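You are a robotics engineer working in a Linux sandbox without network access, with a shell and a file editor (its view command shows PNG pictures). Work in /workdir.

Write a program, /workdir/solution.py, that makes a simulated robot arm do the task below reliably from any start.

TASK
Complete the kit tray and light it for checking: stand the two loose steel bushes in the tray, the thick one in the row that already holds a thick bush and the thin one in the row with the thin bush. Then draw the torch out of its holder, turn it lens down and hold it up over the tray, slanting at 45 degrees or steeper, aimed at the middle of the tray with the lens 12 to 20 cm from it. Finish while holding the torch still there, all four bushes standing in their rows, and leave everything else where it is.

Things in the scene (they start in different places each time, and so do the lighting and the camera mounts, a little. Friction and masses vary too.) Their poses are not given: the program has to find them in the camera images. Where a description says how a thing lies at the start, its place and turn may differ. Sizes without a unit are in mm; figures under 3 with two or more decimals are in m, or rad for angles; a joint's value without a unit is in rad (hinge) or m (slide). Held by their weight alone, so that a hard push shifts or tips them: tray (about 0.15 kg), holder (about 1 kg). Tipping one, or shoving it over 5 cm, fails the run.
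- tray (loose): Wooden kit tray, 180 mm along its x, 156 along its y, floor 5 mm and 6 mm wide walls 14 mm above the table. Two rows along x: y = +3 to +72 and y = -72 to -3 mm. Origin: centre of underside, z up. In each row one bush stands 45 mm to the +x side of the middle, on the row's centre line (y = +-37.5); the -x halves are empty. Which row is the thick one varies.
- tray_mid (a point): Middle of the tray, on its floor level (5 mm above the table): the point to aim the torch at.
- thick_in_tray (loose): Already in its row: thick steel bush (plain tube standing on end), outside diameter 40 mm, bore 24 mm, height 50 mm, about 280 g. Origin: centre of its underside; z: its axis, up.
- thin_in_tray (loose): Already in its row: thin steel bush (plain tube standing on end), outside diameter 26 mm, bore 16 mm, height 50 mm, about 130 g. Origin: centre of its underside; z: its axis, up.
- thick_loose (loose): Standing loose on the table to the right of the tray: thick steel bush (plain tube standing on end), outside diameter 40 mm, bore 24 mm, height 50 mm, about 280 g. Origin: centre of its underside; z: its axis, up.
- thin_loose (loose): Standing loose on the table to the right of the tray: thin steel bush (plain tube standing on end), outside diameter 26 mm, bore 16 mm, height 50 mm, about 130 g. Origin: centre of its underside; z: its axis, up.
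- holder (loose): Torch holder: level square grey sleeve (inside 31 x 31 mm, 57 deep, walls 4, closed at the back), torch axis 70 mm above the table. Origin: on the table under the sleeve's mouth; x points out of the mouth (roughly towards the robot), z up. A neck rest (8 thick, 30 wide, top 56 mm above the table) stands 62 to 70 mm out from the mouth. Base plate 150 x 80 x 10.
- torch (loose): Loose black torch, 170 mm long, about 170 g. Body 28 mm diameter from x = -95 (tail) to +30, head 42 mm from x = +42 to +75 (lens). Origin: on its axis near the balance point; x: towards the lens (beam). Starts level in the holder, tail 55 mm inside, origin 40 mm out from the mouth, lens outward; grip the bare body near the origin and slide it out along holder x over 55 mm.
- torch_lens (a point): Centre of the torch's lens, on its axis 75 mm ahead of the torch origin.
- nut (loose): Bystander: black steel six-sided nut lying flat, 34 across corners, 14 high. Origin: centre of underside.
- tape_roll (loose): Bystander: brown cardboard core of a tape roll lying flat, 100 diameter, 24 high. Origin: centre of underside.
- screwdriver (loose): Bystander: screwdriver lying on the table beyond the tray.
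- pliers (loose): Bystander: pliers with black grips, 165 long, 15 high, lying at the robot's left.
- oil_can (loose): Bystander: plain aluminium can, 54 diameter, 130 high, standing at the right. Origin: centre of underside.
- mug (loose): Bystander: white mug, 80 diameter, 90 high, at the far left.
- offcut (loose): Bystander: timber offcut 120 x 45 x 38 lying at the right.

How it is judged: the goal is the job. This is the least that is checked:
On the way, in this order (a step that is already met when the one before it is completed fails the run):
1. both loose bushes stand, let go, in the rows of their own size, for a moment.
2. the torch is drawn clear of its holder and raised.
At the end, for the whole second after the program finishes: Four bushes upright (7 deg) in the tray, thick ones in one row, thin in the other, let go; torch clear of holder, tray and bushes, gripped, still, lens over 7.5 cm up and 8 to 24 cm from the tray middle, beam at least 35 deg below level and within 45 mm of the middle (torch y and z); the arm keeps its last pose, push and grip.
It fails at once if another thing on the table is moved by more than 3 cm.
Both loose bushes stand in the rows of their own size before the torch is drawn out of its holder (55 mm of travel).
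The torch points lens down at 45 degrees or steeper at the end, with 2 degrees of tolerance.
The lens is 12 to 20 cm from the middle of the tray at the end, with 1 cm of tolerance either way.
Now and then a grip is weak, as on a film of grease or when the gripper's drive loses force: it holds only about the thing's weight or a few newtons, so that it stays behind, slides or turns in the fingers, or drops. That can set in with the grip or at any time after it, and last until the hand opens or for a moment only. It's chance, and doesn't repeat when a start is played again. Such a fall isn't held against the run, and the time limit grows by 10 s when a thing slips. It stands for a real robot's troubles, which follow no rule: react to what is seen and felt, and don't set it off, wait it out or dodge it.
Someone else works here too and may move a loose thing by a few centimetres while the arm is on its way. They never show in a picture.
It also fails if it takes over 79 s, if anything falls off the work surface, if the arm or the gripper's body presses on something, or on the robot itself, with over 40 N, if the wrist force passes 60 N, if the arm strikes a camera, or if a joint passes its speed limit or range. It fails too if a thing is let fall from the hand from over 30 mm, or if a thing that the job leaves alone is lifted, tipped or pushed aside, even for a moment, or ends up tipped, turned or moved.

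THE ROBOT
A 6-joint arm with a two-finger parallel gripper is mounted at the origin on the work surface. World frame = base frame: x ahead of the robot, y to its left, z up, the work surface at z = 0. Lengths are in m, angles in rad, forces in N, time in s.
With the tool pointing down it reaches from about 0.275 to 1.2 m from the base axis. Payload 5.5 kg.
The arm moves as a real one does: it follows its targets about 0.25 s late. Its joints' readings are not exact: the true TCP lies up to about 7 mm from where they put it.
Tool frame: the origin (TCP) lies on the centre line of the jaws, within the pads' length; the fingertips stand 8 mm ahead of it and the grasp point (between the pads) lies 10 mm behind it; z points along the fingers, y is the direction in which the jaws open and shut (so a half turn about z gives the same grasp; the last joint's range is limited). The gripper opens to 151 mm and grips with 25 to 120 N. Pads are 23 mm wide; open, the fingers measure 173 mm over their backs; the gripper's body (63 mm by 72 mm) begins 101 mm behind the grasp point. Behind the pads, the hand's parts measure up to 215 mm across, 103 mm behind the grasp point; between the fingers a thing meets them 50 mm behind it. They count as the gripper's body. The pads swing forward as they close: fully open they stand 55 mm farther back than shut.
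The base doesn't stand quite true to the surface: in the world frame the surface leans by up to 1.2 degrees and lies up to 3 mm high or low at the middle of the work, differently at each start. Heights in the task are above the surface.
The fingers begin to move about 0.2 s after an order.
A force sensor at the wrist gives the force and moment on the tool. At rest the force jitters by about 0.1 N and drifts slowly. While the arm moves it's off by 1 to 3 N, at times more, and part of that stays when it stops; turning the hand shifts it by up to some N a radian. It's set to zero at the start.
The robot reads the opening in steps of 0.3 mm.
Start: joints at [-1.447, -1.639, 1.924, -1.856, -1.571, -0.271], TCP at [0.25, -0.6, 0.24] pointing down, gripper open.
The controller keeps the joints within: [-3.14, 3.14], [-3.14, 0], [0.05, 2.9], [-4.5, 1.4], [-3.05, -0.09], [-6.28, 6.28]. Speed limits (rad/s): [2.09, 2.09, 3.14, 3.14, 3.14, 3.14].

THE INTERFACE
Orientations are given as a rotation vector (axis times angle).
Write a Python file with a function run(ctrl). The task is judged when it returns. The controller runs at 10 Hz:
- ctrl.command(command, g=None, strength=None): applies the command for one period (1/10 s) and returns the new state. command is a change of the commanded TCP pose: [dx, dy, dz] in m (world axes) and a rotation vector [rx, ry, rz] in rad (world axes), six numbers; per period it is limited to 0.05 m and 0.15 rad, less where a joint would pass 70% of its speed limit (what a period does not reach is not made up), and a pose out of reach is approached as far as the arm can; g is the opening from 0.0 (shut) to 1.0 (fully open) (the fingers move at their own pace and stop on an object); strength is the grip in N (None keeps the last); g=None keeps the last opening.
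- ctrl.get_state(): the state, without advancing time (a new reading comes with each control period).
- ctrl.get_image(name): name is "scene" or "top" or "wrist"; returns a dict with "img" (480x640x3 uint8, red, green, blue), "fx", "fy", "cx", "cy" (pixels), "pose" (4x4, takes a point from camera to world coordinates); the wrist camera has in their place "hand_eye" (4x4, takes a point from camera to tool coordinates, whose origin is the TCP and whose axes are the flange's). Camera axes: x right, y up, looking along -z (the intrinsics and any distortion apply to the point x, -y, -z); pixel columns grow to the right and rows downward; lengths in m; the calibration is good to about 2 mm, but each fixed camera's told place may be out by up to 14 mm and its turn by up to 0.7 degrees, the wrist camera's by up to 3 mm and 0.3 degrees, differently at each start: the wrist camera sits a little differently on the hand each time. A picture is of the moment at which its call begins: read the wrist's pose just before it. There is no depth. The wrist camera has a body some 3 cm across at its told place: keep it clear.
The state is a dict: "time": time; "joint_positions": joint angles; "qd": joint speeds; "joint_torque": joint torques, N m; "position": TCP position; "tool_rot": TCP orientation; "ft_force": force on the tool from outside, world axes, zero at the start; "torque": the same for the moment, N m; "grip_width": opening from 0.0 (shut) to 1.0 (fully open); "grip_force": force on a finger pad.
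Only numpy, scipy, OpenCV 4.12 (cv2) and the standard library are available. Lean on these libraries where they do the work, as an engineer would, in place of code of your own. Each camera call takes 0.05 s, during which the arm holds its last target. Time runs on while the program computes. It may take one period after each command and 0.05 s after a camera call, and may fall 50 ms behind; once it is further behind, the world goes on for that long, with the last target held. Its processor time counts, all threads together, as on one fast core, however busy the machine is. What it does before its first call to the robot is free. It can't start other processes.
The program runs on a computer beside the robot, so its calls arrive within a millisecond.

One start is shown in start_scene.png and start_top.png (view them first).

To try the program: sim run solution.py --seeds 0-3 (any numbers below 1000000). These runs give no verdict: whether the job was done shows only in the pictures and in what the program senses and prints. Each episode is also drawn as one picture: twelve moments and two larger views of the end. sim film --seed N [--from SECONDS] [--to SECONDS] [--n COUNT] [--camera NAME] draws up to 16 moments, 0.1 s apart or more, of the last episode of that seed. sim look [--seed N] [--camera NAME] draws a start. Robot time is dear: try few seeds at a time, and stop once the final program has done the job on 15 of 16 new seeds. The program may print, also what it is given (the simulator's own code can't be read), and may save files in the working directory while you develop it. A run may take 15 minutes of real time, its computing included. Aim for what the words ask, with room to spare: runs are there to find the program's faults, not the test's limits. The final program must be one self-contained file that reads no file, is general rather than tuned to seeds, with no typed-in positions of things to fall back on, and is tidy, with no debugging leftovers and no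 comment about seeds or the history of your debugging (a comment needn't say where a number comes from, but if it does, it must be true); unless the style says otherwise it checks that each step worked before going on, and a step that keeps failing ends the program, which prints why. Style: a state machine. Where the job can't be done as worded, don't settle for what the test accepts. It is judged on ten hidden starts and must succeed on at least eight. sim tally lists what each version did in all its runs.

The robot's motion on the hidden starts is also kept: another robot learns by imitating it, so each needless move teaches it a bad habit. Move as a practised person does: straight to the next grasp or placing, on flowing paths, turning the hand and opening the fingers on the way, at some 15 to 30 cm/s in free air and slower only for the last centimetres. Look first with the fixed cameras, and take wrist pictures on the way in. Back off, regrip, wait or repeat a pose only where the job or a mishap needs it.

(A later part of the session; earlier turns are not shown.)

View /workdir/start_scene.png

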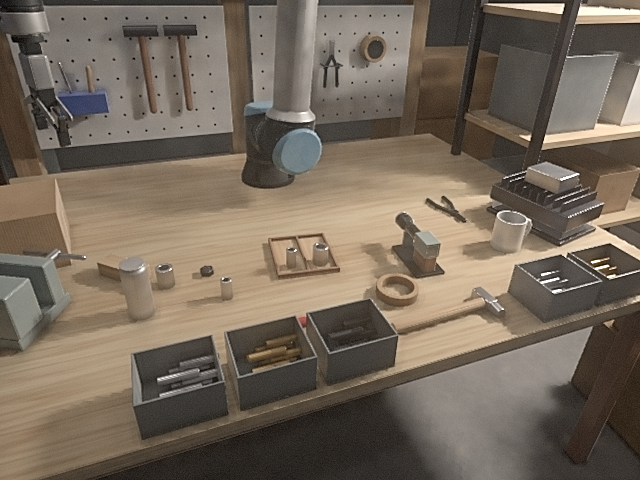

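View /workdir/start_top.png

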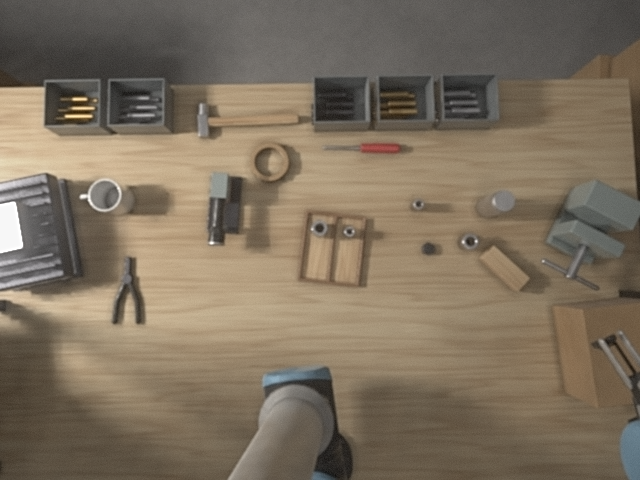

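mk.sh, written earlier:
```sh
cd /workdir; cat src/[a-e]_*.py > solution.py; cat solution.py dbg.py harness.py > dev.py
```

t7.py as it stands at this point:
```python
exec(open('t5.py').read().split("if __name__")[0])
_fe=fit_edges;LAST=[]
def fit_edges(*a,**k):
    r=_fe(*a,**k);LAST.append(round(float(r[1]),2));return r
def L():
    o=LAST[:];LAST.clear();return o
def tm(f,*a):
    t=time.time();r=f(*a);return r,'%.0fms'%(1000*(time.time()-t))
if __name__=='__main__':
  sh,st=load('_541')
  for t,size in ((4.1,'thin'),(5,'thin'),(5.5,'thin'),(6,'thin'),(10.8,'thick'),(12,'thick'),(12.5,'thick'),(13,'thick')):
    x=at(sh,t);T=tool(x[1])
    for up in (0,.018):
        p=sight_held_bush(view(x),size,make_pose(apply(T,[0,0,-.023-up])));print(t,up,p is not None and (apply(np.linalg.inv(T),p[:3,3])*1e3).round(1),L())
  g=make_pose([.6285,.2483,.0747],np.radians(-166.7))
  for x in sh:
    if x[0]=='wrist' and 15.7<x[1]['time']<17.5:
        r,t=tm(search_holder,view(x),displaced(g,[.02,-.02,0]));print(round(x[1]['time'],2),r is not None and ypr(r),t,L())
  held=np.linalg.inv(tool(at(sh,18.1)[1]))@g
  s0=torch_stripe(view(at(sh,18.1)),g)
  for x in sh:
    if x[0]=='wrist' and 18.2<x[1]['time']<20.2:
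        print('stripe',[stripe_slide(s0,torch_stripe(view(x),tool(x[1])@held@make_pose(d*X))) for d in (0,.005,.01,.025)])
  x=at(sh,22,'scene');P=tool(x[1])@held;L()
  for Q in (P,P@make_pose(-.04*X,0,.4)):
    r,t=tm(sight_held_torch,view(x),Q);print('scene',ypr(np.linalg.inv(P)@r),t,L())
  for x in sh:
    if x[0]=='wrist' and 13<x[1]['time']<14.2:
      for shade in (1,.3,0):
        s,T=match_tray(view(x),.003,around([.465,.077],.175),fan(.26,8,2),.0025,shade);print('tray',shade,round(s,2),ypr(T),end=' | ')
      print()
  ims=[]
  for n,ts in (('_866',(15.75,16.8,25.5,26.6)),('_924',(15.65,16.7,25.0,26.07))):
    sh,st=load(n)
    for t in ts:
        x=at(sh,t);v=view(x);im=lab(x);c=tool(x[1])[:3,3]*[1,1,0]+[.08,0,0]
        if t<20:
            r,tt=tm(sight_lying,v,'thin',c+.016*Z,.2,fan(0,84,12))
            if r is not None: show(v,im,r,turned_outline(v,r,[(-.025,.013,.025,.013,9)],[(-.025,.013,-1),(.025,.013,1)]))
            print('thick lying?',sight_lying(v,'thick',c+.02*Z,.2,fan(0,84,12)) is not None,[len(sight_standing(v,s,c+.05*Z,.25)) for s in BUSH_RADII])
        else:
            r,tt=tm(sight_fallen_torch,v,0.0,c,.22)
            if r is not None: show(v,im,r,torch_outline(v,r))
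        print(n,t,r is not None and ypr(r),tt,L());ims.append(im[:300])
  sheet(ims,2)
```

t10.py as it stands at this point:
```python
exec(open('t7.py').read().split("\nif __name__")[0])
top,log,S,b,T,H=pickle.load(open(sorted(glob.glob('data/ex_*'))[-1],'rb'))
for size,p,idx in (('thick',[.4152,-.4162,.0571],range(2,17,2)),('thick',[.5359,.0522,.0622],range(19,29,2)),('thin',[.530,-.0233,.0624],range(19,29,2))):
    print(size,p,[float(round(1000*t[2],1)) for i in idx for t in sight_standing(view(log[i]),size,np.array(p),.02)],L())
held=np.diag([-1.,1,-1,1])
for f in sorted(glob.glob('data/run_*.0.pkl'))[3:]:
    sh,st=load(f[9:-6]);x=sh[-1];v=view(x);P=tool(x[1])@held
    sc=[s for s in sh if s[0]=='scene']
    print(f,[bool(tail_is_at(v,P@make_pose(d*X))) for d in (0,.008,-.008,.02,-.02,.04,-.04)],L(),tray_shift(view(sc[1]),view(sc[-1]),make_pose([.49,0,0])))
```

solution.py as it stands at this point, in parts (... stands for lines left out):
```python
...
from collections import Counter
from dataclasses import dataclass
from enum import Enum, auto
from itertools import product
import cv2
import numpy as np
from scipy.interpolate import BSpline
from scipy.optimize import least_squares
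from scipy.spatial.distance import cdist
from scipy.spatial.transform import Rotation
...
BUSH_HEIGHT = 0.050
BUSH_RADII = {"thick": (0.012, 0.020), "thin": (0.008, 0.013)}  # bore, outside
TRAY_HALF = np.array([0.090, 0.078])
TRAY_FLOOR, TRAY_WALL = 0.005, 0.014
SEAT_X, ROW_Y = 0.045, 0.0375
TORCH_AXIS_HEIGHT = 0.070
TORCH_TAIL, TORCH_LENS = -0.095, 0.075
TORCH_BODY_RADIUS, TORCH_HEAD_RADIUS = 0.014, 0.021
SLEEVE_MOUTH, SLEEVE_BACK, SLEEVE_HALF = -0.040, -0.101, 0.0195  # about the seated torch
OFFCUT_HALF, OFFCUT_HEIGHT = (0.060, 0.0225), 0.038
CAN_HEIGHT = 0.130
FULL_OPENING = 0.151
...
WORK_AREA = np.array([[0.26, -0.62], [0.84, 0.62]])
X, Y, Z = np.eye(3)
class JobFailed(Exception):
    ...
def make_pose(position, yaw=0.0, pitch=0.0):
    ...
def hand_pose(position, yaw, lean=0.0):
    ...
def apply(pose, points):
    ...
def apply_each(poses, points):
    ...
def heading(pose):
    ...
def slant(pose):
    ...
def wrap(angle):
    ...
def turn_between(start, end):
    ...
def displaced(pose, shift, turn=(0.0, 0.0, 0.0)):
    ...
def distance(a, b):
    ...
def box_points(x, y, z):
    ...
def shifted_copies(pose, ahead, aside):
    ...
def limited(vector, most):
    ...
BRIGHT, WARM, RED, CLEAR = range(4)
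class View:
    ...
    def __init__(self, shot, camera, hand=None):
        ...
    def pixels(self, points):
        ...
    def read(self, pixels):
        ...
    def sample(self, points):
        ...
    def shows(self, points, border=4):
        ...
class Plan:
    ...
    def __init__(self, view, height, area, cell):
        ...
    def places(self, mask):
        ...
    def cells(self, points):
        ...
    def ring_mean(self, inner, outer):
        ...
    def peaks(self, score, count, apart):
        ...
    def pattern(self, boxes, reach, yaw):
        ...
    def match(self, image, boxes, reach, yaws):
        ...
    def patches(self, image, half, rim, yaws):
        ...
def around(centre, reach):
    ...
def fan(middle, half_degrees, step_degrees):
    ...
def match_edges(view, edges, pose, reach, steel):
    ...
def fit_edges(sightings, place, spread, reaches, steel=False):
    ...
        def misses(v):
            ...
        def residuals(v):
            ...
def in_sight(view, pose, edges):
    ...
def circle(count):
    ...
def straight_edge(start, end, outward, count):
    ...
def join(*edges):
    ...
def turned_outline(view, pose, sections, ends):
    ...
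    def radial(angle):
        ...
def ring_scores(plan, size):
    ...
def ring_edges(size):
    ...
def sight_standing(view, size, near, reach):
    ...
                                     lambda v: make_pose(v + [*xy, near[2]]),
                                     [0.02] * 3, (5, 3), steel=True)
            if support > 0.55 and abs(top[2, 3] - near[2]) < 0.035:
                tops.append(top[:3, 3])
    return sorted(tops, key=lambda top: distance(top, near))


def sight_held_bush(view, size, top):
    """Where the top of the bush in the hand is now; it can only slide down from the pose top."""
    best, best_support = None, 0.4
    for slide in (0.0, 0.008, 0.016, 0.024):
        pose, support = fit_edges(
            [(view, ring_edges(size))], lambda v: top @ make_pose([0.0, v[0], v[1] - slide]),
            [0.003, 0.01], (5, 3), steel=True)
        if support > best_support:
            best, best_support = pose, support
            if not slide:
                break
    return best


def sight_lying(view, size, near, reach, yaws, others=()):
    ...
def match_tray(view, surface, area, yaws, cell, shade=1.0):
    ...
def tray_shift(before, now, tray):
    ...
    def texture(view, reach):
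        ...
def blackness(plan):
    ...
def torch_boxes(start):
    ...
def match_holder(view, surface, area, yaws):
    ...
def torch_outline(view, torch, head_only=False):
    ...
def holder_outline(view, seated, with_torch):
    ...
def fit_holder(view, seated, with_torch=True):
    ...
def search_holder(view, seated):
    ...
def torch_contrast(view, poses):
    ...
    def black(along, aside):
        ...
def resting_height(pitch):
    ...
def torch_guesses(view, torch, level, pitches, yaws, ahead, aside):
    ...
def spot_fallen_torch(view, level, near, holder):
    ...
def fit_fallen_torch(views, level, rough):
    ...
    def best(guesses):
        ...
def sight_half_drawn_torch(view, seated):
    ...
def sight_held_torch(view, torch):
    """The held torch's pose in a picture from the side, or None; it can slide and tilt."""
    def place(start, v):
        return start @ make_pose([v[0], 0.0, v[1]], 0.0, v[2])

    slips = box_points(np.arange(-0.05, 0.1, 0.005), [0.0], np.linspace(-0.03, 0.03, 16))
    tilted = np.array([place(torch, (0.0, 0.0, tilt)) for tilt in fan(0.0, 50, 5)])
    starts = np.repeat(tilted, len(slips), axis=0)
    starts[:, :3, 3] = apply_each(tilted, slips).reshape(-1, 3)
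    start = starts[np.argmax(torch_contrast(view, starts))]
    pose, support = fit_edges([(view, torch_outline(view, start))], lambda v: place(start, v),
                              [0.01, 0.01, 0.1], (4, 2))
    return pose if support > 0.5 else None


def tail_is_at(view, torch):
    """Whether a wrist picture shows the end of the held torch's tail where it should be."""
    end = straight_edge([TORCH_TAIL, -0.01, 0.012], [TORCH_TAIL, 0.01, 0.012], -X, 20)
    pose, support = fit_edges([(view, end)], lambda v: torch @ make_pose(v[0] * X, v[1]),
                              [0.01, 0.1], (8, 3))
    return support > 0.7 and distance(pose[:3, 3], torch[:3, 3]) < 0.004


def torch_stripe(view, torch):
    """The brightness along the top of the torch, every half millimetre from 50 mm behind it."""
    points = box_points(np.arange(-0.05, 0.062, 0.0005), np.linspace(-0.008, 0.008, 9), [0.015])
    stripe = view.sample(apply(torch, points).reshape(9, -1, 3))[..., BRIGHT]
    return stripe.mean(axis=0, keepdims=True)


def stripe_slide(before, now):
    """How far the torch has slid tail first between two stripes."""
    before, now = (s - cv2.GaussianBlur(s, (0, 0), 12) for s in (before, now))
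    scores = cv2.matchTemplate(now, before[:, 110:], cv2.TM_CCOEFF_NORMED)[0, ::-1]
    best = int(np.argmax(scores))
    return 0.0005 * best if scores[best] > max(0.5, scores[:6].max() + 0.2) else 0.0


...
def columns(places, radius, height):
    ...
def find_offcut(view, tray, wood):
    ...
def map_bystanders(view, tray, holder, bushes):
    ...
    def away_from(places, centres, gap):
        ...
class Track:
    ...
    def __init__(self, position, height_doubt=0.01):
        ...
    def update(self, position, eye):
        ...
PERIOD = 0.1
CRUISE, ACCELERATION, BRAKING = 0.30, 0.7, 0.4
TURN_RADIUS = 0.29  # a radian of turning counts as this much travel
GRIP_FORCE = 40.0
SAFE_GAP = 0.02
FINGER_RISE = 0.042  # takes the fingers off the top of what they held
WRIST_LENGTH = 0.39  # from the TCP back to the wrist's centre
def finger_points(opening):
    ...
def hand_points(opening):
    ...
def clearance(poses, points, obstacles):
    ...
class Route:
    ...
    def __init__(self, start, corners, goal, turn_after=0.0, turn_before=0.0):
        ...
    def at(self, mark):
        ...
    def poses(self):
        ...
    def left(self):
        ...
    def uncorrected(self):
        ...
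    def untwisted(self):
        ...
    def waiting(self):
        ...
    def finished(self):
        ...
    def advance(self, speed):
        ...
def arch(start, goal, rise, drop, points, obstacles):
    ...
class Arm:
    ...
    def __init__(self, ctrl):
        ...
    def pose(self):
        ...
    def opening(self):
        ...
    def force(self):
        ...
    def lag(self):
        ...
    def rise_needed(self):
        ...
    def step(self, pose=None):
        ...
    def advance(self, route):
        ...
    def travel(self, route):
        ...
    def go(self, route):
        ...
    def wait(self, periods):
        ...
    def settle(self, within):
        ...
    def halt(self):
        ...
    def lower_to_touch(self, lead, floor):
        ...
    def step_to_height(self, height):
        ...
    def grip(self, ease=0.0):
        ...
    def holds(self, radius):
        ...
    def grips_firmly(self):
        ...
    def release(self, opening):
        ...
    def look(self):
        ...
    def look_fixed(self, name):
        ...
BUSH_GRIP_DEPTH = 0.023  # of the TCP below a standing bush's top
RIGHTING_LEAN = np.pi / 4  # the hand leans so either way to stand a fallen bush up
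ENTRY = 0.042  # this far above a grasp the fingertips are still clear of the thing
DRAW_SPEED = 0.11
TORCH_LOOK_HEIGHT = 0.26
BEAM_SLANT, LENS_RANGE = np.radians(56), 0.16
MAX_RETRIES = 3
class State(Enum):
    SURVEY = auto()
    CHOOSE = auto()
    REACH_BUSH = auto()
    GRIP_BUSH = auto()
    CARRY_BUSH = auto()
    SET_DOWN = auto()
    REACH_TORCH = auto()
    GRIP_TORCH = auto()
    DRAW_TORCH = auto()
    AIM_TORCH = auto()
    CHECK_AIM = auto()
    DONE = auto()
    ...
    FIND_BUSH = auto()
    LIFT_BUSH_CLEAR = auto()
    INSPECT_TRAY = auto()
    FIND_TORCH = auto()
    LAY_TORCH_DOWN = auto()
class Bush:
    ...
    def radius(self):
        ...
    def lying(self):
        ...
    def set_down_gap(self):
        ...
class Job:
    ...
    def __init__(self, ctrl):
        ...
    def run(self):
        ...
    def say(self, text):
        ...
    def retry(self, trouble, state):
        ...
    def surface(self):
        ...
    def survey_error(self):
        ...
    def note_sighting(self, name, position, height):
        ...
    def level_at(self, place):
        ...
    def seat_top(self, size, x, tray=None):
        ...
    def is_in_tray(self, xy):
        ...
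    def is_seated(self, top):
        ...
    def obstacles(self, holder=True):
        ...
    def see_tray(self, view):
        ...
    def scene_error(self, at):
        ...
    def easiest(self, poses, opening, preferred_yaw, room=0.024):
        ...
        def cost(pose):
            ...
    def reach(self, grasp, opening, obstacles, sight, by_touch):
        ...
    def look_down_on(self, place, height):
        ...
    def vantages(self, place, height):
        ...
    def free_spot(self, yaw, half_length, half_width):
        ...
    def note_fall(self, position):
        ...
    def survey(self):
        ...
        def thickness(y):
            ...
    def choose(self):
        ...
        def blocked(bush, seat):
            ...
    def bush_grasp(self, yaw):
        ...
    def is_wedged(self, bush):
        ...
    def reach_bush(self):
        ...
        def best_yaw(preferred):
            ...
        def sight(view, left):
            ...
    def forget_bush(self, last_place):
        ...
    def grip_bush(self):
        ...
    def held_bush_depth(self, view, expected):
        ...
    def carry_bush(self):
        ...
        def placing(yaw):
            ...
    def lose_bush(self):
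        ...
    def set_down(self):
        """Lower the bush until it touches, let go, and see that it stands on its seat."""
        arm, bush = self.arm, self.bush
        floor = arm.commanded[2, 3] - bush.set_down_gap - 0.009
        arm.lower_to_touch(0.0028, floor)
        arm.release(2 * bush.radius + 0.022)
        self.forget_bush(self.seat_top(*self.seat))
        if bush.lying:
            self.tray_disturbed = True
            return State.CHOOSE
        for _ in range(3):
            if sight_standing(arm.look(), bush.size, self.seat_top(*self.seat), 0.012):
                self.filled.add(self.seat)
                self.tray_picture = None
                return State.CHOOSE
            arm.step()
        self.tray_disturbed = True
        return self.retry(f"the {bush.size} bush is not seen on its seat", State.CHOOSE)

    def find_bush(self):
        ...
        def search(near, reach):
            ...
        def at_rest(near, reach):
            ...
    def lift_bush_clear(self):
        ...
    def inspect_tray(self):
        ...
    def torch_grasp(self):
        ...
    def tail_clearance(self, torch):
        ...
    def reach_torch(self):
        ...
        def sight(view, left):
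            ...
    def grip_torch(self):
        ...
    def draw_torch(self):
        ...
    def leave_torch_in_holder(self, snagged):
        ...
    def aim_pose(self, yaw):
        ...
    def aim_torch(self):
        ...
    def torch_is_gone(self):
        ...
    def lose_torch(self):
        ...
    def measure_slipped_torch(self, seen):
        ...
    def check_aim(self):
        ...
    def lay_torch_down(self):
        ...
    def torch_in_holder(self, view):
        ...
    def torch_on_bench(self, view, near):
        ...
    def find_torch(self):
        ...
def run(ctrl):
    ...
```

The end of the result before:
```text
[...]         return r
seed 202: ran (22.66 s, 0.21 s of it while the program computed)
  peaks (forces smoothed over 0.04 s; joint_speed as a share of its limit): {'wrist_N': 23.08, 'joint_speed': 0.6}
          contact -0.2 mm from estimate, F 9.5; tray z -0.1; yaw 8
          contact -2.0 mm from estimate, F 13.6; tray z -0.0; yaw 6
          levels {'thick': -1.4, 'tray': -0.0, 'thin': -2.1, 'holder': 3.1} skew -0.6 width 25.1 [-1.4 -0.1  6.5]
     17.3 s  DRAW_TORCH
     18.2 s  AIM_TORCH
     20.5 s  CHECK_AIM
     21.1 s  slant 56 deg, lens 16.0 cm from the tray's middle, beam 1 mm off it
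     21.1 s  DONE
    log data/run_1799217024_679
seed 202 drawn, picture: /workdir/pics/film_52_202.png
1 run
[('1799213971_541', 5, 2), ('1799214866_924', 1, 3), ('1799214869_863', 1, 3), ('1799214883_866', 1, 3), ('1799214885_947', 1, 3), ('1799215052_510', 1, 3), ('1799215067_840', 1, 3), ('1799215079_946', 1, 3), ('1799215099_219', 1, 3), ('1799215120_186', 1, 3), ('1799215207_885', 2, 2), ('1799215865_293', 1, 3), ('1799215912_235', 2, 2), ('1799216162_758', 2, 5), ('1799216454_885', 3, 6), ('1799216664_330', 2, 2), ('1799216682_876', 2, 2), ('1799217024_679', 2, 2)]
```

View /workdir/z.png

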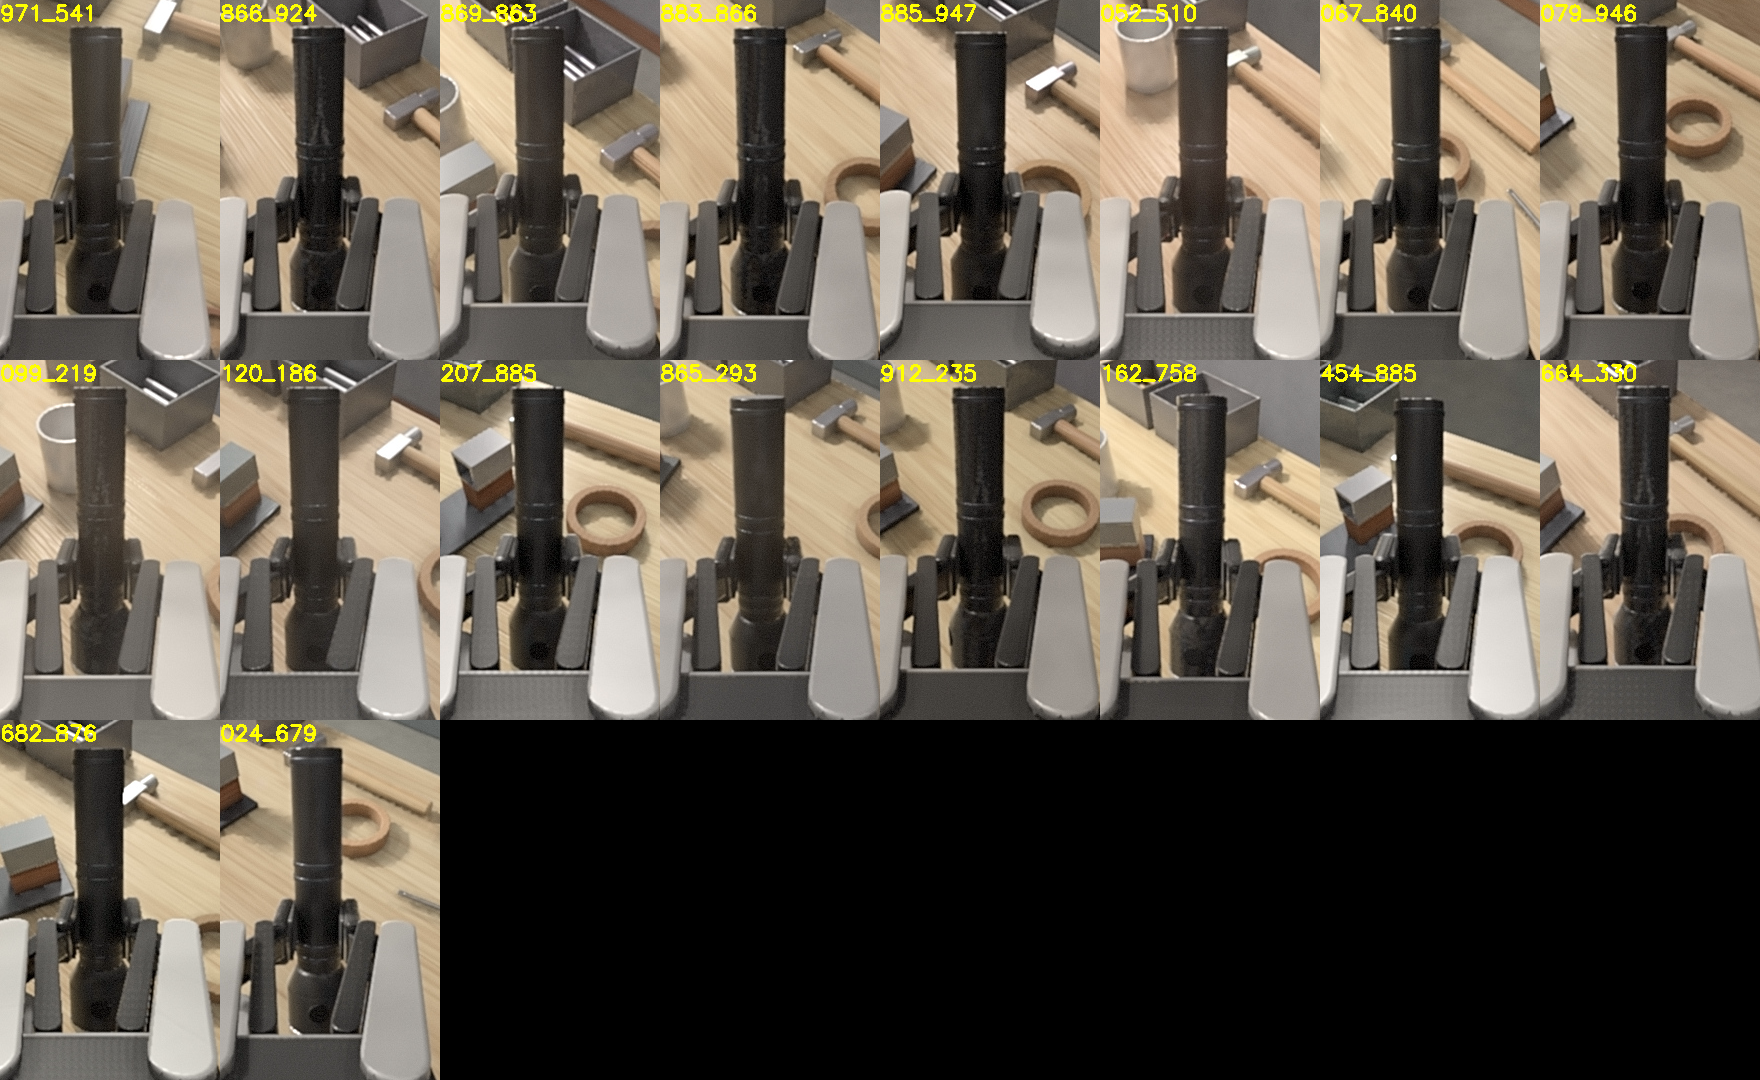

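```bash
cd /workdir && cat > t18.py <<'E'
exec(open('t7.py').read().split("\nif __name__")[0])
def sight_tail(view, torch, R=0.0138):
    def place(v):
        return torch @ make_pose([v[0], v[1], 0.0], v[2], v[3])
    flanks = turned_outline(view, torch, [(-0.084, R, -0.025, R, 20)], [])
    end = straight_edge([TORCH_TAIL, -0.008, 0.0125], [TORCH_TAIL, 0.008, 0.0125], -X, 16)
    return fit_edges([(view, join(flanks, end))], place, [0.01, 0.003, 0.03, 0.3], (8, 4, 3))
for n,w,sc in pickle.load(open('aim.pkl','rb')):
    for x in (w[0],w[-1]):
        v=view(x);P=tool(x[1])@np.diag([-1.,1,-1,1]);o=[]
        for Q in (P,P@make_pose(0*X,0,.15),P@make_pose(0*X,0,-.15),P@make_pose(.005*X),P@make_pose(.02*X)):
            r,s=sight_tail(v,Q);d=np.linalg.inv(P)@r;o.append('%5.1f %5.1f° %.2f'%(d[0,3]*1e3,np.degrees(slant(d)),s))
        r=sight_held_torch(view(sc[0]),tool(sc[0][1])@np.diag([-1.,1,-1,1]))
        print(n[-7:],' | '.join(o),'old',tail_is_at(v,P),'scene',r is not None and '%.1f'%np.degrees(slant(r)-slant(tool(sc[0][1])@np.diag([-1.,1,-1,1]))),L()[-2:])
E
python3 t18.py
```

```text
971_541   0.1  -9.5° 0.96 |   0.2  -9.3° 0.96 |   0.1  -9.6° 0.96 |   4.2  -9.9° 0.88 |  20.8 -10.1° 0.70 old True scene -0.5 [0.83, 1.0]
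971_541   0.3  -9.7° 0.95 |   0.3  -9.5° 0.95 |   0.3 -10.0° 0.95 |   4.3  -9.5° 0.91 |  19.7  -9.1° 0.64 old True scene -0.5 [0.83, 0.95]
866_924   0.4  -9.6° 0.91 |   0.5  -9.4° 0.91 |   0.4  -9.7° 0.91 |   4.3 -10.9° 0.80 |  19.8 -11.3° 0.79 old True scene 1.2 [0.81, 0.9]
866_924   0.4  -9.6° 0.91 |   0.5  -9.4° 0.91 |   0.4  -9.7° 0.91 |   4.3 -10.9° 0.80 |  19.8 -11.3° 0.79 old True scene 1.2 [0.81, 0.9]
869_863  -0.6  -9.0° 0.71 |   0.9  -9.3° 0.91 |  -3.7  -9.1° 0.80 |   5.1  -8.8° 0.82 |  20.2  -8.1° 0.77 old False scene -0.8 [0.87, 0.6]
869_863  -0.6  -9.0° 0.71 |   0.9  -9.3° 0.91 |  -3.7  -9.1° 0.80 |   5.1  -8.8° 0.82 |  20.2  -8.1° 0.77 old False scene -0.8 [0.87, 0.6]
883_866   0.6 -10.5° 1.00 |   0.6 -10.4° 1.00 |   0.5 -10.7° 1.00 |   4.6 -10.6° 0.89 |  24.4  -9.8° 0.82 old True scene 1.0 [0.8, 0.95]
883_866   0.6 -10.5° 1.00 |   0.6 -10.4° 1.00 |   0.5 -10.7° 1.00 |   4.6 -10.6° 0.89 |  24.4  -9.8° 0.82 old True scene 1.0 [0.8, 0.95]
885_947   2.8 -13.1° 0.95 |   3.0 -12.4° 0.96 |   2.8 -13.5° 0.95 |   2.9 -12.8° 0.95 |  22.5 -11.9° 0.77 old True scene 1.4 [0.87, 0.95]
885_947   2.8 -13.1° 0.95 |   3.0 -12.4° 0.96 |   2.8 -13.5° 0.95 |   2.9 -12.8° 0.95 |  22.5 -11.9° 0.77 old True scene 1.4 [0.87, 0.95]
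052_510   0.9  -9.1° 1.00 |   0.9  -8.8° 1.00 |   0.9  -9.2° 1.00 |   5.0  -8.6° 1.00 |  18.2  -7.8° 0.73 old True scene -0.0 [0.87, 1.0]
052_510   0.9  -9.1° 1.00 |   0.9  -8.8° 1.00 |   0.9  -9.2° 1.00 |   5.0  -8.6° 1.00 |  18.2  -7.8° 0.73 old True scene -0.0 [0.87, 1.0]
067_840   0.7 -10.1° 1.00 |   0.7  -9.9° 0.98 |   0.7 -10.3° 1.00 |   4.8  -9.6° 0.91 |  23.0  -8.8° 0.75 old True scene -0.3 [0.8, 1.0]
067_840   0.7 -10.1° 1.00 |   0.7  -9.9° 0.98 |   0.7 -10.3° 1.00 |   4.8  -9.6° 0.91 |  23.0  -8.8° 0.75 old True scene -0.3 [0.8, 1.0]
079_946  -0.4 -11.0° 1.00 |  -0.4 -11.0° 1.00 |  -0.4 -11.0° 1.00 |   3.4 -11.3° 0.91 |  21.8 -11.2° 0.77 old True scene 0.3 [0.87, 0.95]
079_946  -0.4 -11.0° 1.00 |  -0.4 -11.0° 1.00 |  -0.4 -11.0° 1.00 |   3.4 -11.3° 0.91 |  21.8 -11.2° 0.77 old True scene 0.3 [0.87, 0.95]
099_219   1.0  -7.0° 0.91 |   1.0  -6.8° 0.93 |   1.0  -7.3° 0.91 |   5.0  -7.5° 0.93 |  24.3  -8.3° 0.66 old True scene 1.1 [0.87, 0.9]
099_219   1.0  -7.0° 0.91 |   1.0  -6.8° 0.93 |   1.0  -7.3° 0.91 |   5.0  -7.5° 0.93 |  24.3  -8.3° 0.66 old True scene 1.1 [0.87, 0.9]
120_186   1.0  -8.1° 1.00 |   1.1  -7.9° 1.00 |   1.0  -8.4° 1.00 |   6.2  -8.7° 0.89 |  20.8  -8.0° 0.77 old True scene 1.0 [0.86, 1.0]
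120_186   1.0  -8.1° 1.00 |   1.1  -7.9° 1.00 |   1.0  -8.4° 1.00 |   6.2  -8.7° 0.89 |  20.8  -8.0° 0.77 old True scene 1.0 [0.86, 1.0]
207_885   0.5 -11.1° 0.88 |   0.5 -11.0° 0.86 |   0.5 -11.2° 0.89 |   0.6 -11.1° 0.89 |  22.5 -12.2° 0.68 old True scene 1.1 [0.83, 1.0]
207_885   0.6 -10.7° 0.88 |   0.8 -10.1° 0.88 |   0.6 -10.9° 0.88 |   0.7 -10.5° 0.86 |  24.2 -12.0° 0.59 old True scene 1.1 [0.83, 1.0]
865_293   3.8   0.1° 0.77 |   5.4   0.9° 0.96 |   5.7  -0.6° 0.96 |   5.6   0.0° 0.96 |  20.2  -0.1° 0.80 old False scene 4.8 [0.9, 0.2]
865_293   3.8   0.1° 0.77 |   5.4   0.9° 0.96 |   5.7  -0.6° 0.96 |   5.6   0.0° 0.96 |  20.2  -0.1° 0.80 old False scene 4.8 [0.9, 0.2]
912_235  -0.1 -12.7° 0.98 |  -0.1 -12.4° 0.98 |  -0.2 -12.8° 0.98 |   4.0 -12.0° 0.96 |  23.9 -12.6° 0.71 old True scene 0.5 [0.87, 0.95]
912_235   0.0 -11.8° 0.98 |   0.1 -11.6° 0.98 |  -0.0 -12.1° 0.98 |   3.9 -13.0° 0.91 |  22.1 -12.2° 0.68 old True scene 0.5 [0.87, 1.0]
162_758   0.2 -20.6° 0.75 |   0.4 -20.3° 0.73 |  -0.0 -21.0° 0.79 |   1.1 -21.1° 0.77 |  21.2 -19.0° 0.75 old True scene -5.5 [0.81, 0.8]
162_758   0.2 -20.7° 0.77 |   1.4 -20.3° 0.77 |   0.0 -21.0° 0.80 |   0.1 -20.7° 0.79 |  19.4 -20.7° 0.68 old True scene -5.5 [0.81, 0.75]
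454_885   8.5 -17.9° 0.89 |   4.7 -17.6° 0.95 |   4.1 -19.3° 0.95 |   4.4 -18.5° 0.95 |  19.8 -17.0° 0.79 old False scene -5.7 [0.82, 0.1]
454_885  -0.3 -11.4° 0.88 |  -0.3 -11.2° 0.88 |  -0.3 -11.4° 0.88 |   3.5 -12.3° 0.80 |  21.5 -12.6° 0.61 old True scene -5.7 [0.82, 1.0]
664_330   0.4  -9.8° 0.98 |   0.4  -9.5° 0.98 |   0.3 -10.0° 0.98 |   4.4 -10.4° 0.95 |  19.1 -10.3° 0.79 old True scene 1.5 [0.87, 0.85]
664_330   0.4 -10.1° 0.98 |   0.4  -9.8° 0.98 |   0.4 -10.2° 0.98 |   4.3 -10.2° 0.96 |  20.6 -10.0° 0.80 old True scene 1.5 [0.87, 0.9]
682_876   0.7 -12.5° 0.98 |   0.7 -12.1° 0.98 |   0.6 -12.9° 1.00 |   0.7 -12.4° 1.00 |  23.0 -11.4° 0.75 old True scene 0.9 [0.84, 1.0]
682_876   0.5 -13.2° 1.00 |   0.6 -12.9° 1.00 |   0.5 -13.4° 1.00 |   0.5 -13.2° 1.00 |  24.8 -12.2° 0.79 old True scene 0.9 [0.84, 1.0]
024_679   0.3  -9.7° 0.98 |   0.3  -9.6° 0.98 |   0.2 -10.0° 0.98 |   4.8  -9.9° 1.00 |  23.2  -9.4° 0.75 old True scene -50.2 [0.58, 0.85]
024_679   0.4  -9.4° 0.98 |   0.4  -9.2° 0.98 |   0.4  -9.6° 0.98 |   4.8  -9.4° 0.98 |  23.2  -9.5° 0.77 old True scene -50.2 [0.58, 0.85]
```

```bash
cd /workdir && python3 - <<'E'
p='src/c_things.py';s=open(p).read()
old=s[s.index('def tail_is_at'):s.index('def torch_stripe')]
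new='''def tail_is_at(view, torch):
    """Whether a wrist picture shows the held torch's tail where it should be.

    The place of its end tells a slide, and its width a tilt towards or away from the camera.
    """
    slim = TORCH_BODY_RADIUS - 0.0011
    flanks = turned_outline(view, torch, [(-0.084, slim, -0.025, slim, 20)], [])
    end = straight_edge([TORCH_TAIL, -0.008, 0.0125], [TORCH_TAIL, 0.008, 0.0125], -X, 20)
    fits = [fit_edges([(view, join(flanks, end))],
                      lambda v: make_pose([v[0], v[1], 0.0], v[2], v[3]) if torch is None
                      else torch @ make_pose([v[0], v[1], 0.0], v[2], v[3]),
                      [0.01, 0.003, 0.03, 0.3], reaches) for reaches in ((8, 4, 3), (4, 3))]
    pose, support = max(fits, key=lambda fit: fit[1])
    return (support > 0.78 and distance(pose[:3, 3], torch[:3, 3]) < 0.0045
            and np.linalg.norm(turn_between(torch, pose)) < np.radians(7))


'''.replace('''make_pose([v[0], v[1], 0.0], v[2], v[3]) if torch is None
                      else ''','')
s=s.replace(old,new).replace('''    return pose if support > 0.5 else None


def tail_is_at''','''    return pose if support > 0.7 else None


def tail_is_at''')
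open(p,'w').write(s)
E
sh mk.sh; grep -n -A16 "def tail_is_at" solution.py; cat > t18.py <<'E'
exec(open('t7.py').read().split("\nif __name__")[0])
for n,w,sc in pickle.load(open('aim.pkl','rb')):
    for x in (w[0],):
        v=view(x);P=tool(x[1])@np.diag([-1.,1,-1,1]);o=[]
        for Q in (P,P@make_pose(0*X,0,.2),P@make_pose(0*X,0,-.2),P@make_pose(-.008*X),P@make_pose(-.02*X),P@make_pose(-.04*X)):
            o.append('%s %s'%('Y' if tail_is_at(v,Q) else '-',max(L())))
        r=sight_held_torch(view(sc[0]),tool(sc[0][1])@np.diag([-1.,1,-1,1]))
        print(n[-7:],' | '.join(o),'scene',r is not None and '%.1f'%np.degrees(slant(r)-slant(tool(sc[0][1])@np.diag([-1.,1,-1,1]))),L())
E
python3 t18.py
```

```text
635:def tail_is_at(view, torch):
636-    """Whether a wrist picture shows the held torch's tail where it should be.
637-
638-    The place of its end tells a slide, and its width a tilt towards or away from the camera.
639-    """
640-    slim = TORCH_BODY_RADIUS - 0.0011
641-    flanks = turned_outline(view, torch, [(-0.084, slim, -0.025, slim, 20)], [])
642-    end = straight_edge([TORCH_TAIL, -0.008, 0.0125], [TORCH_TAIL, 0.008, 0.0125], -X, 20)
643-    fits = [fit_edges([(view, join(flanks, end))],
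644-                      lambda v: torch @ make_pose([v[0], v[1], 0.0], v[2], v[3]),
645-                      [0.01, 0.003, 0.03, 0.3], reaches) for reaches in ((8, 4, 3), (4, 3))]
646-    pose, support = max(fits, key=lambda fit: fit[1])
647-    return (support > 0.78 and distance(pose[:3, 3], torch[:3, 3]) < 0.0045
648-            and np.linalg.norm(turn_between(torch, pose)) < np.radians(7))
649-
650-
651-def torch_stripe(view, torch):
971_541 Y 0.98 | - 0.98 | - 0.98 | Y 0.8 | - 0.57 | - 0.37 scene -0.5 [0.83]
866_924 Y 0.95 | - 0.95 | - 0.95 | - 0.75 | - 0.75 | - 0.38 scene 1.2 [0.81]
869_863 Y 0.87 | Y 0.85 | - 0.87 | Y 0.78 | - 0.55 | - 0.45 scene -0.8 [0.87]
883_866 Y 0.98 | - 0.97 | - 0.98 | - 0.77 | - 0.68 | - 0.35 scene 1.0 [0.8]
885_947 Y 1.0 | - 1.0 | - 1.0 | - 0.75 | - 0.7 | - 0.45 scene 1.4 [0.87]
052_510 Y 0.98 | Y 0.98 | - 1.0 | - 0.8 | - 0.7 | - 0.35 scene -0.0 [0.87]
067_840 Y 0.93 | - 0.92 | - 0.9 | - 0.65 | Y 0.82 | - 0.5 scene -0.3 [0.8]
079_946 Y 0.98 | - 0.9 | - 0.98 | - 0.73 | Y 0.85 | - 0.38 scene 0.3 [0.87]
099_219 Y 0.92 | Y 0.9 | - 0.93 | - 0.87 | Y 0.82 | - 0.42 scene 1.1 [0.87]
120_186 Y 0.98 | Y 0.97 | - 0.98 | Y 0.83 | - 0.63 | - 0.4 scene 1.0 [0.86]
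207_885 Y 0.92 | - 0.92 | - 0.92 | - 0.72 | - 0.52 | - 0.38 scene 1.1 [0.83]
865_293 - 0.95 | Y 0.92 | - 0.93 | - 0.72 | - 0.67 | - 0.63 scene 4.8 [0.9]
912_235 Y 0.98 | - 0.98 | - 0.98 | - 0.72 | - 0.75 | - 0.45 scene 0.5 [0.87]
162_758 - 0.83 | - 0.83 | Y 0.92 | - 0.82 | - 0.55 | - 0.37 scene -5.5 [0.81]
454_885 - 0.65 | - 0.98 | - 0.97 | - 0.6 | - 0.5 | - 0.37 scene -5.7 [0.82]
664_330 Y 1.0 | - 1.0 | - 1.0 | - 0.73 | - 0.73 | - 0.43 scene 1.5 [0.87]
682_876 Y 0.98 | - 0.98 | - 0.98 | Y 0.8 | - 0.65 | - 0.43 scene 0.9 [0.84]
024_679 Y 0.93 | - 0.98 | - 0.95 | Y 0.8 | - 0.65 | - 0.4 scene False [0.58]
```

```bash
cd /workdir && cat > t18.py <<'E'
exec(open('t7.py').read().split("\nif __name__")[0])
_f=fit_edges;R=[]
def fit_edges(*a,**k):
    r=_f(*a,**k);R.append(r);return r
for n,w,sc in pickle.load(open('aim.pkl','rb')):
    x=w[0];v=view(x);P=tool(x[1])@np.diag([-1.,1,-1,1]);R.clear();tail_is_at(v,P);r,s=max(R,key=lambda f:f[1]);d=np.linalg.inv(P)@r
    print(n[-7:],(d[:3,3]*1e3).round(1),'tilt %.1f yaw %.1f'%(np.degrees(slant(d)),np.degrees(heading(d))),round(s,2))
E
python3 t18.py
```

```text
971_541 [-0.7 -1.5 -0. ] tilt 3.6 yaw -0.7 0.98
866_924 [-0.3  0.4  0. ] tilt 3.2 yaw -0.2 0.95
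869_863 [-0.5  0.8  0. ] tilt 5.5 yaw -0.1 0.87
883_866 [0.  1.3 0. ] tilt 3.0 yaw -0.0 0.98
885_947 [ 2.8  1.4 -0. ] tilt 1.6 yaw -0.3 1.0
052_510 [-0.4  2.3  0. ] tilt 4.8 yaw -0.3 0.98
067_840 [-0.  -1.3 -0. ] tilt 3.3 yaw 0.0 0.93
079_946 [-0.7  2.1 -0. ] tilt 2.6 yaw 0.0 0.98
099_219 [-0.7  1.3  0. ] tilt 5.8 yaw -0.2 0.92
120_186 [-0.4 -2.   0. ] tilt 4.9 yaw -0.2 0.98
207_885 [0.4 0.4 0. ] tilt 1.6 yaw -0.1 0.92
865_293 [0.  0.6 0. ] tilt 13.1 yaw -0.2 0.95
912_235 [0. 1. 0.] tilt 1.4 yaw 0.2 0.98
162_758 [3.3 0.7 0. ] tilt -7.5 yaw -1.1 0.83
454_885 [ 0.1  0.  -0. ] tilt -5.3 yaw -0.6 0.65
664_330 [-0.5  3.   0. ] tilt 3.9 yaw -0.3 1.0
682_876 [0.7 0.5 0. ] tilt 1.5 yaw -0.2 0.98
024_679 [-0.5 -0.4  0. ] tilt 3.4 yaw 0.0 0.93
```

```bash
cd /workdir && python3 - <<'E'
p='src/c_things.py';s=open(p).read()
s=s.replace("slim = TORCH_BODY_RADIUS - 0.0011","slim = TORCH_BODY_RADIUS - 0.0009")
a=s[s.index("    return (support > 0.78 and"):s.index("def torch_stripe")]
s=s.replace(a,'''    slip = np.linalg.inv(torch) @ pose
    return support > 0.78 and abs(slip[0, 3]) < 0.004 and abs(slant(slip)) < np.radians(6)


''')
open(p,'w').write(s)
E
sh mk.sh; python3 t18.py; md5sum solution.py; sim run solution.py --seeds 300-303 | grep -v "GRIP_\|CARRY\|SURVEY\|DRAW_\|AIM\|printed\|REACH_\|SET_"
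```

```text
971_541 [-0.  -1.5 -0. ] tilt 0.4 yaw -0.5 0.98
866_924 [0.3 0.4 0. ] tilt 0.5 yaw -0.2 0.97
869_863 [0.4 0.8 0. ] tilt 1.7 yaw 0.0 0.87
883_866 [ 0.6  1.2 -0. ] tilt -0.0 yaw 0.0 0.98
885_947 [3.3 1.4 0. ] tilt -1.4 yaw -0.1 1.0
052_510 [0.4 2.3 0. ] tilt 1.8 yaw -0.2 1.0
067_840 [ 0.6 -1.4  0. ] tilt 0.2 yaw 0.1 0.95
079_946 [-0.1  2.1 -0. ] tilt -0.5 yaw 0.1 1.0
099_219 [ 0.1  1.3 -0. ] tilt 3.0 yaw -0.1 0.93
120_186 [ 0.3 -2.1  0. ] tilt 2.3 yaw -0.1 1.0
207_885 [0.8 0.4 0. ] tilt -1.2 yaw -0.0 0.92
865_293 [-0.2  0.6  0. ] tilt 10.8 yaw -0.1 0.8
912_235 [0.5 0.9 0. ] tilt -1.5 yaw 0.3 1.0
162_758 [2.8 0.8 0. ] tilt -10.9 yaw -0.9 0.93
454_885 [ 6.4  0.2 -0. ] tilt -8.0 yaw -0.2 0.95
664_330 [0.2 2.9 0. ] tilt 0.8 yaw -0.3 1.0
682_876 [1.2 0.5 0. ] tilt -1.3 yaw 0.0 1.0
024_679 [ 0.1 -0.4  0. ] tilt 0.6 yaw 0.1 0.95
05e3c6dce2004e288350dfe6430c24a6  solution.py
seed 300: ran (21.29 s, 0.19 s of it while the program computed)
  peaks (forces smoothed over 0.04 s; joint_speed as a share of its limit): {'wrist_N': 21.09, 'joint_speed': 0.58}; upsets: ['thick_loose was moved 15 mm at 4.2 s']
     19.9 s  slant 56 deg, lens 16.0 cm from the tray's middle, beam 1 mm off it
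     19.9 s  DONE
seed 301: ran (23.1 s, 0.15 s of it while the program computed)
  peaks (forces smoothed over 0.04 s; joint_speed as a share of its limit): {'wrist_N': 22.5, 'joint_speed': 0.53}; upsets: ['thick_loose was moved 23 mm at 1.6 s']
      7.3 s  the thick bush is not seen on its seat
      7.3 s  INSPECT_TRAY
      8.8 s  3 bushes stand on their seats
     21.8 s  slant 56 deg, lens 16.0 cm from the tray's middle, beam 1 mm off it
     21.8 s  DONE
seed 302: ran (22.44 s, 0.19 s of it while the program computed)
  peaks (forces smoothed over 0.04 s; joint_speed as a share of its limit): {'wrist_N': 21.97, 'joint_speed': 0.45}; upsets: ['thick_loose was moved 35 mm at 1.7 s']
     21.1 s  slant 56 deg, lens 16.0 cm from the tray's middle, beam 1 mm off it
     21.1 s  DONE
seed 303: ran (22.44 s, 0.19 s of it while the program computed)
  peaks (forces smoothed over 0.04 s; joint_speed as a share of its limit): {'wrist_N': 22.33, 'joint_speed': 0.44}
     21.1 s  slant 56 deg, lens 16.0 cm from the tray's middle, beam 1 mm off it
     21.1 s  DONE
seed 300 drawn, picture: /workdir/pics/film_56_300.png
seed 301 drawn, picture: /workdir/pics/film_56_301.png
seed 302 drawn, picture: /workdir/pics/film_56_302.png
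seed 303 drawn, picture: /workdir/pics/film_56_303.png
4 run
```

```bash
cd /workdir && sim film --seed 301 --from 6.2 --to 7.6 --n 4 --camera wrist; cat > t19.py <<'E'
exec(open('t7.py').read().split("\nif __name__")[0])
for f in sorted(glob.glob('data/run_*.0.pkl'))[-24:]:
    n=f[9:-6];sh,st=load(n)
    # first wrist picture after each release at low height
    for k in range(1,len(st)):
        if st[k-1][1]==0 and st[k][1] and st[k][1]>0 and st[k][2]['position'][2]<.05 and tool(st[k][2])[2,2]<-.99:
            w=st[k][2]['grip_width']*.151; size='thick' if .034<w<.042 else 'thin' if .02<w<.0245 else None
            x=[s for s in sh if s[0]=='wrist' and 0<s[1]['time']-st[k][2]['time']<.6]
            if not size or not x: continue
            x=x[0];v=view(x);T=tool(x[1]);top=make_pose(apply(T,[0,0,-.023]),heading(T));L()
            a=sight_standing(v,size,top[:3,3],.012);la=L()
            b=sight_held_bush(v,size,top);lb=L()
            c=sight_held_bush(v,size,top@make_pose([.05,0,0]));lc=L()
            print(n[-7:],size,bool(a),la,'held',b is not None,lb,'empty',c is not None,lc)
E
python3 t19.py
```

```text
picture: /workdir/pics/part_2_301.png
866_924 thick True [0.61] held True [0.61] empty False [0.06, 0.12, 0.09, 0.09]
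866_924 thin False [0.48] held True [0.47] empty False [0.02, 0.02, 0.0, 0.0]
869_863 thick True [0.89] held True [0.77] empty False [0.11, 0.14, 0.09, 0.14]
883_866 thick True [0.73] held True [0.77] empty False [0.12, 0.2, 0.14, 0.11]
883_866 thin True [0.56] held True [0.67] empty False [0.08, 0.08, 0.09, 0.12]
885_947 thick False [0.53] held True [0.53] empty False [0.11, 0.09, 0.08, 0.11]
885_947 thin True [0.62] held True [0.42] empty False [0.0, 0.0, 0.0, 0.0]
052_510 thick True [0.7] held True [0.66] empty False [0.09, 0.06, 0.08, 0.06]
052_510 thin True [0.78] held True [0.67] empty False [0.05, 0.06, 0.06, 0.02]
067_840 thick True [0.8] held True [0.81] empty False [0.14, 0.11, 0.12, 0.14]
067_840 thin True [0.62] held True [0.52] empty False [0.02, 0.03, 0.0, 0.0]
079_946 thick True [0.8] held True [0.75] empty False [0.11, 0.09, 0.06, 0.06]
079_946 thin False [0.47] held True [0.45] empty False [0.08, 0.08, 0.05, 0.05]
099_219 thick True [0.78] held True [0.81] empty False [0.08, 0.14, 0.11, 0.09]
099_219 thin True [0.78] held True [0.75] empty False [0.0, 0.0, 0.0, 0.0]
120_186 thin True [0.73] held True [0.7] empty False [0.14, 0.09, 0.09, 0.08]
120_186 thick True [0.86] held True [0.89] empty False [0.09, 0.06, 0.06, 0.03]
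207_885 thick True [0.84] held True [0.77] empty False [0.09, 0.09, 0.09, 0.08]
589_293 thick True [0.8] held True [0.72] empty False [0.03, 0.06, 0.06, 0.06]
624_235 thick True [0.78] held True [0.7] empty False [0.08, 0.09, 0.09, 0.05]
624_235 thin True [0.7] held True [0.59] empty False [0.05, 0.02, 0.0, 0.03]
747_625 thin True [0.66] held True [0.7] empty False [0.0, 0.0, 0.0, 0.0]
865_293 thin False [0.53] held True [0.5] empty False [0.08, 0.08, 0.08, 0.08]
865_293 thick True [0.72] held True [0.7] empty False [0.06, 0.06, 0.06, 0.06]
912_235 thick True [0.72] held True [0.58] empty False [0.08, 0.12, 0.08, 0.06]
973_625 thin True [0.62] held True [0.64] empty False [0.0, 0.0, 0.0, 0.0]
162_758 thin True [0.72] held True [0.72] empty False [0.11, 0.08, 0.09, 0.09]
162_758 thick True [0.75] held True [0.7] empty False [0.06, 0.06, 0.05, 0.11]
220_625 thin True [0.66] held True [0.61] empty False [0.0, 0.0, 0.0, 0.0]
386_625 thin True [0.66] held True [0.61] empty False [0.0, 0.0, 0.0, 0.0]
454_885 thin True [0.72] held True [0.81] empty False [0.06, 0.06, 0.05, 0.05]
454_885 thick True [0.84] held True [0.77] empty False [0.11, 0.11, 0.09, 0.05]
664_330 thin True [0.56] held True [0.55] empty False [0.06, 0.0, 0.0, 0.0]
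664_330 thick True [0.91] held True [0.81] empty False [0.17, 0.23, 0.14, 0.19]
682_876 thin True [0.75] held True [0.66] empty False [0.0, 0.0, 0.0, 0.0]
682_876 thick True [0.7] held True [0.78] empty False [0.08, 0.08, 0.08, 0.08]
024_679 thick True [0.81] held True [0.73] empty False [0.08, 0.08, 0.08, 0.08]
024_679 thin True [0.58] held True [0.47] empty False [0.06, 0.06, 0.06, 0.08]
```

```bash
cd /workdir && python3 - <<'E'
p='src/c_things.py';s=open(p).read()
s=s.replace('''def sight_held_bush(view, size, top):
    """Where the top of the bush in the hand is now; it can only slide down from the pose top."""''','''def sight_held_bush(view, size, top):
    """The top of a bush between the fingers, at the pose top or slid down from it, or None."""''')
open(p,'w').write(s)
p='src/e_job.py';s=open(p).read()
a='''            if sight_standing(arm.look(), bush.size, self.seat_top(*self.seat), 0.012):
'''
b='''            top = sight_held_bush(arm.look(), bush.size, arm.pose @ self.held)
            if top is not None and distance(top[:2, 3], self.seat_top(*self.seat)[:2]) < 0.012:
'''
assert a in s
open(p,'w').write(s.replace(a,b))
E
sh mk.sh; awk 'length>100' solution.py; md5sum solution.py; sim run solution.py --seeds 400-403 | grep -v "GRIP_\|CARRY\|SURVEY\|DRAW_\|AIM\|printed\|REACH_\|SET_"
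```

View /workdir/pics/part_2_301.png

```text
41b570662bc18db6c121342cc25031cf  solution.py
seed 400: ran (22.72 s, 0.22 s of it while the program computed)
  peaks (forces smoothed over 0.04 s; joint_speed as a share of its limit): {'wrist_N': 16.42, 'joint_speed': 0.54}
     21.4 s  slant 56 deg, lens 16.0 cm from the tray's middle, beam 1 mm off it
     21.4 s  DONE
seed 401: ran (22.88 s, 0.18 s of it while the program computed)
  peaks (forces smoothed over 0.04 s; joint_speed as a share of its limit): {'wrist_N': 22.93, 'joint_speed': 0.41}; upsets: ['thick_loose was moved 19 mm at 5.1 s']
     21.5 s  slant 56 deg, lens 16.0 cm from the tray's middle, beam 1 mm off it
     21.5 s  DONE
seed 402: ran (22.44 s, 0.19 s of it while the program computed)
  peaks (forces smoothed over 0.04 s; joint_speed as a share of its limit): {'wrist_N': 17.57, 'joint_speed': 0.44}; upsets: ['thick_loose was moved 20 mm at 1.1 s']
     21.1 s  slant 56 deg, lens 16.0 cm from the tray's middle, beam 1 mm off it
     21.1 s  DONE
seed 403: ran (22.67 s, 0.17 s of it while the program computed)
  peaks (forces smoothed over 0.04 s; joint_speed as a share of its limit): {'wrist_N': 26.22, 'joint_speed': 0.52}; upsets: ['thick_loose was moved 28 mm at 1.2 s']
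     21.3 s  slant 56 deg, lens 16.0 cm from the tray's middle, beam 1 mm off it
     21.3 s  DONE
seed 400 drawn, picture: /workdir/pics/film_60_400.png
seed 401 drawn, picture: /workdir/pics/film_60_401.png
seed 402 drawn, picture: /workdir/pics/film_60_402.png
seed 403 drawn, picture: /workdir/pics/film_60_403.png
4 run
```

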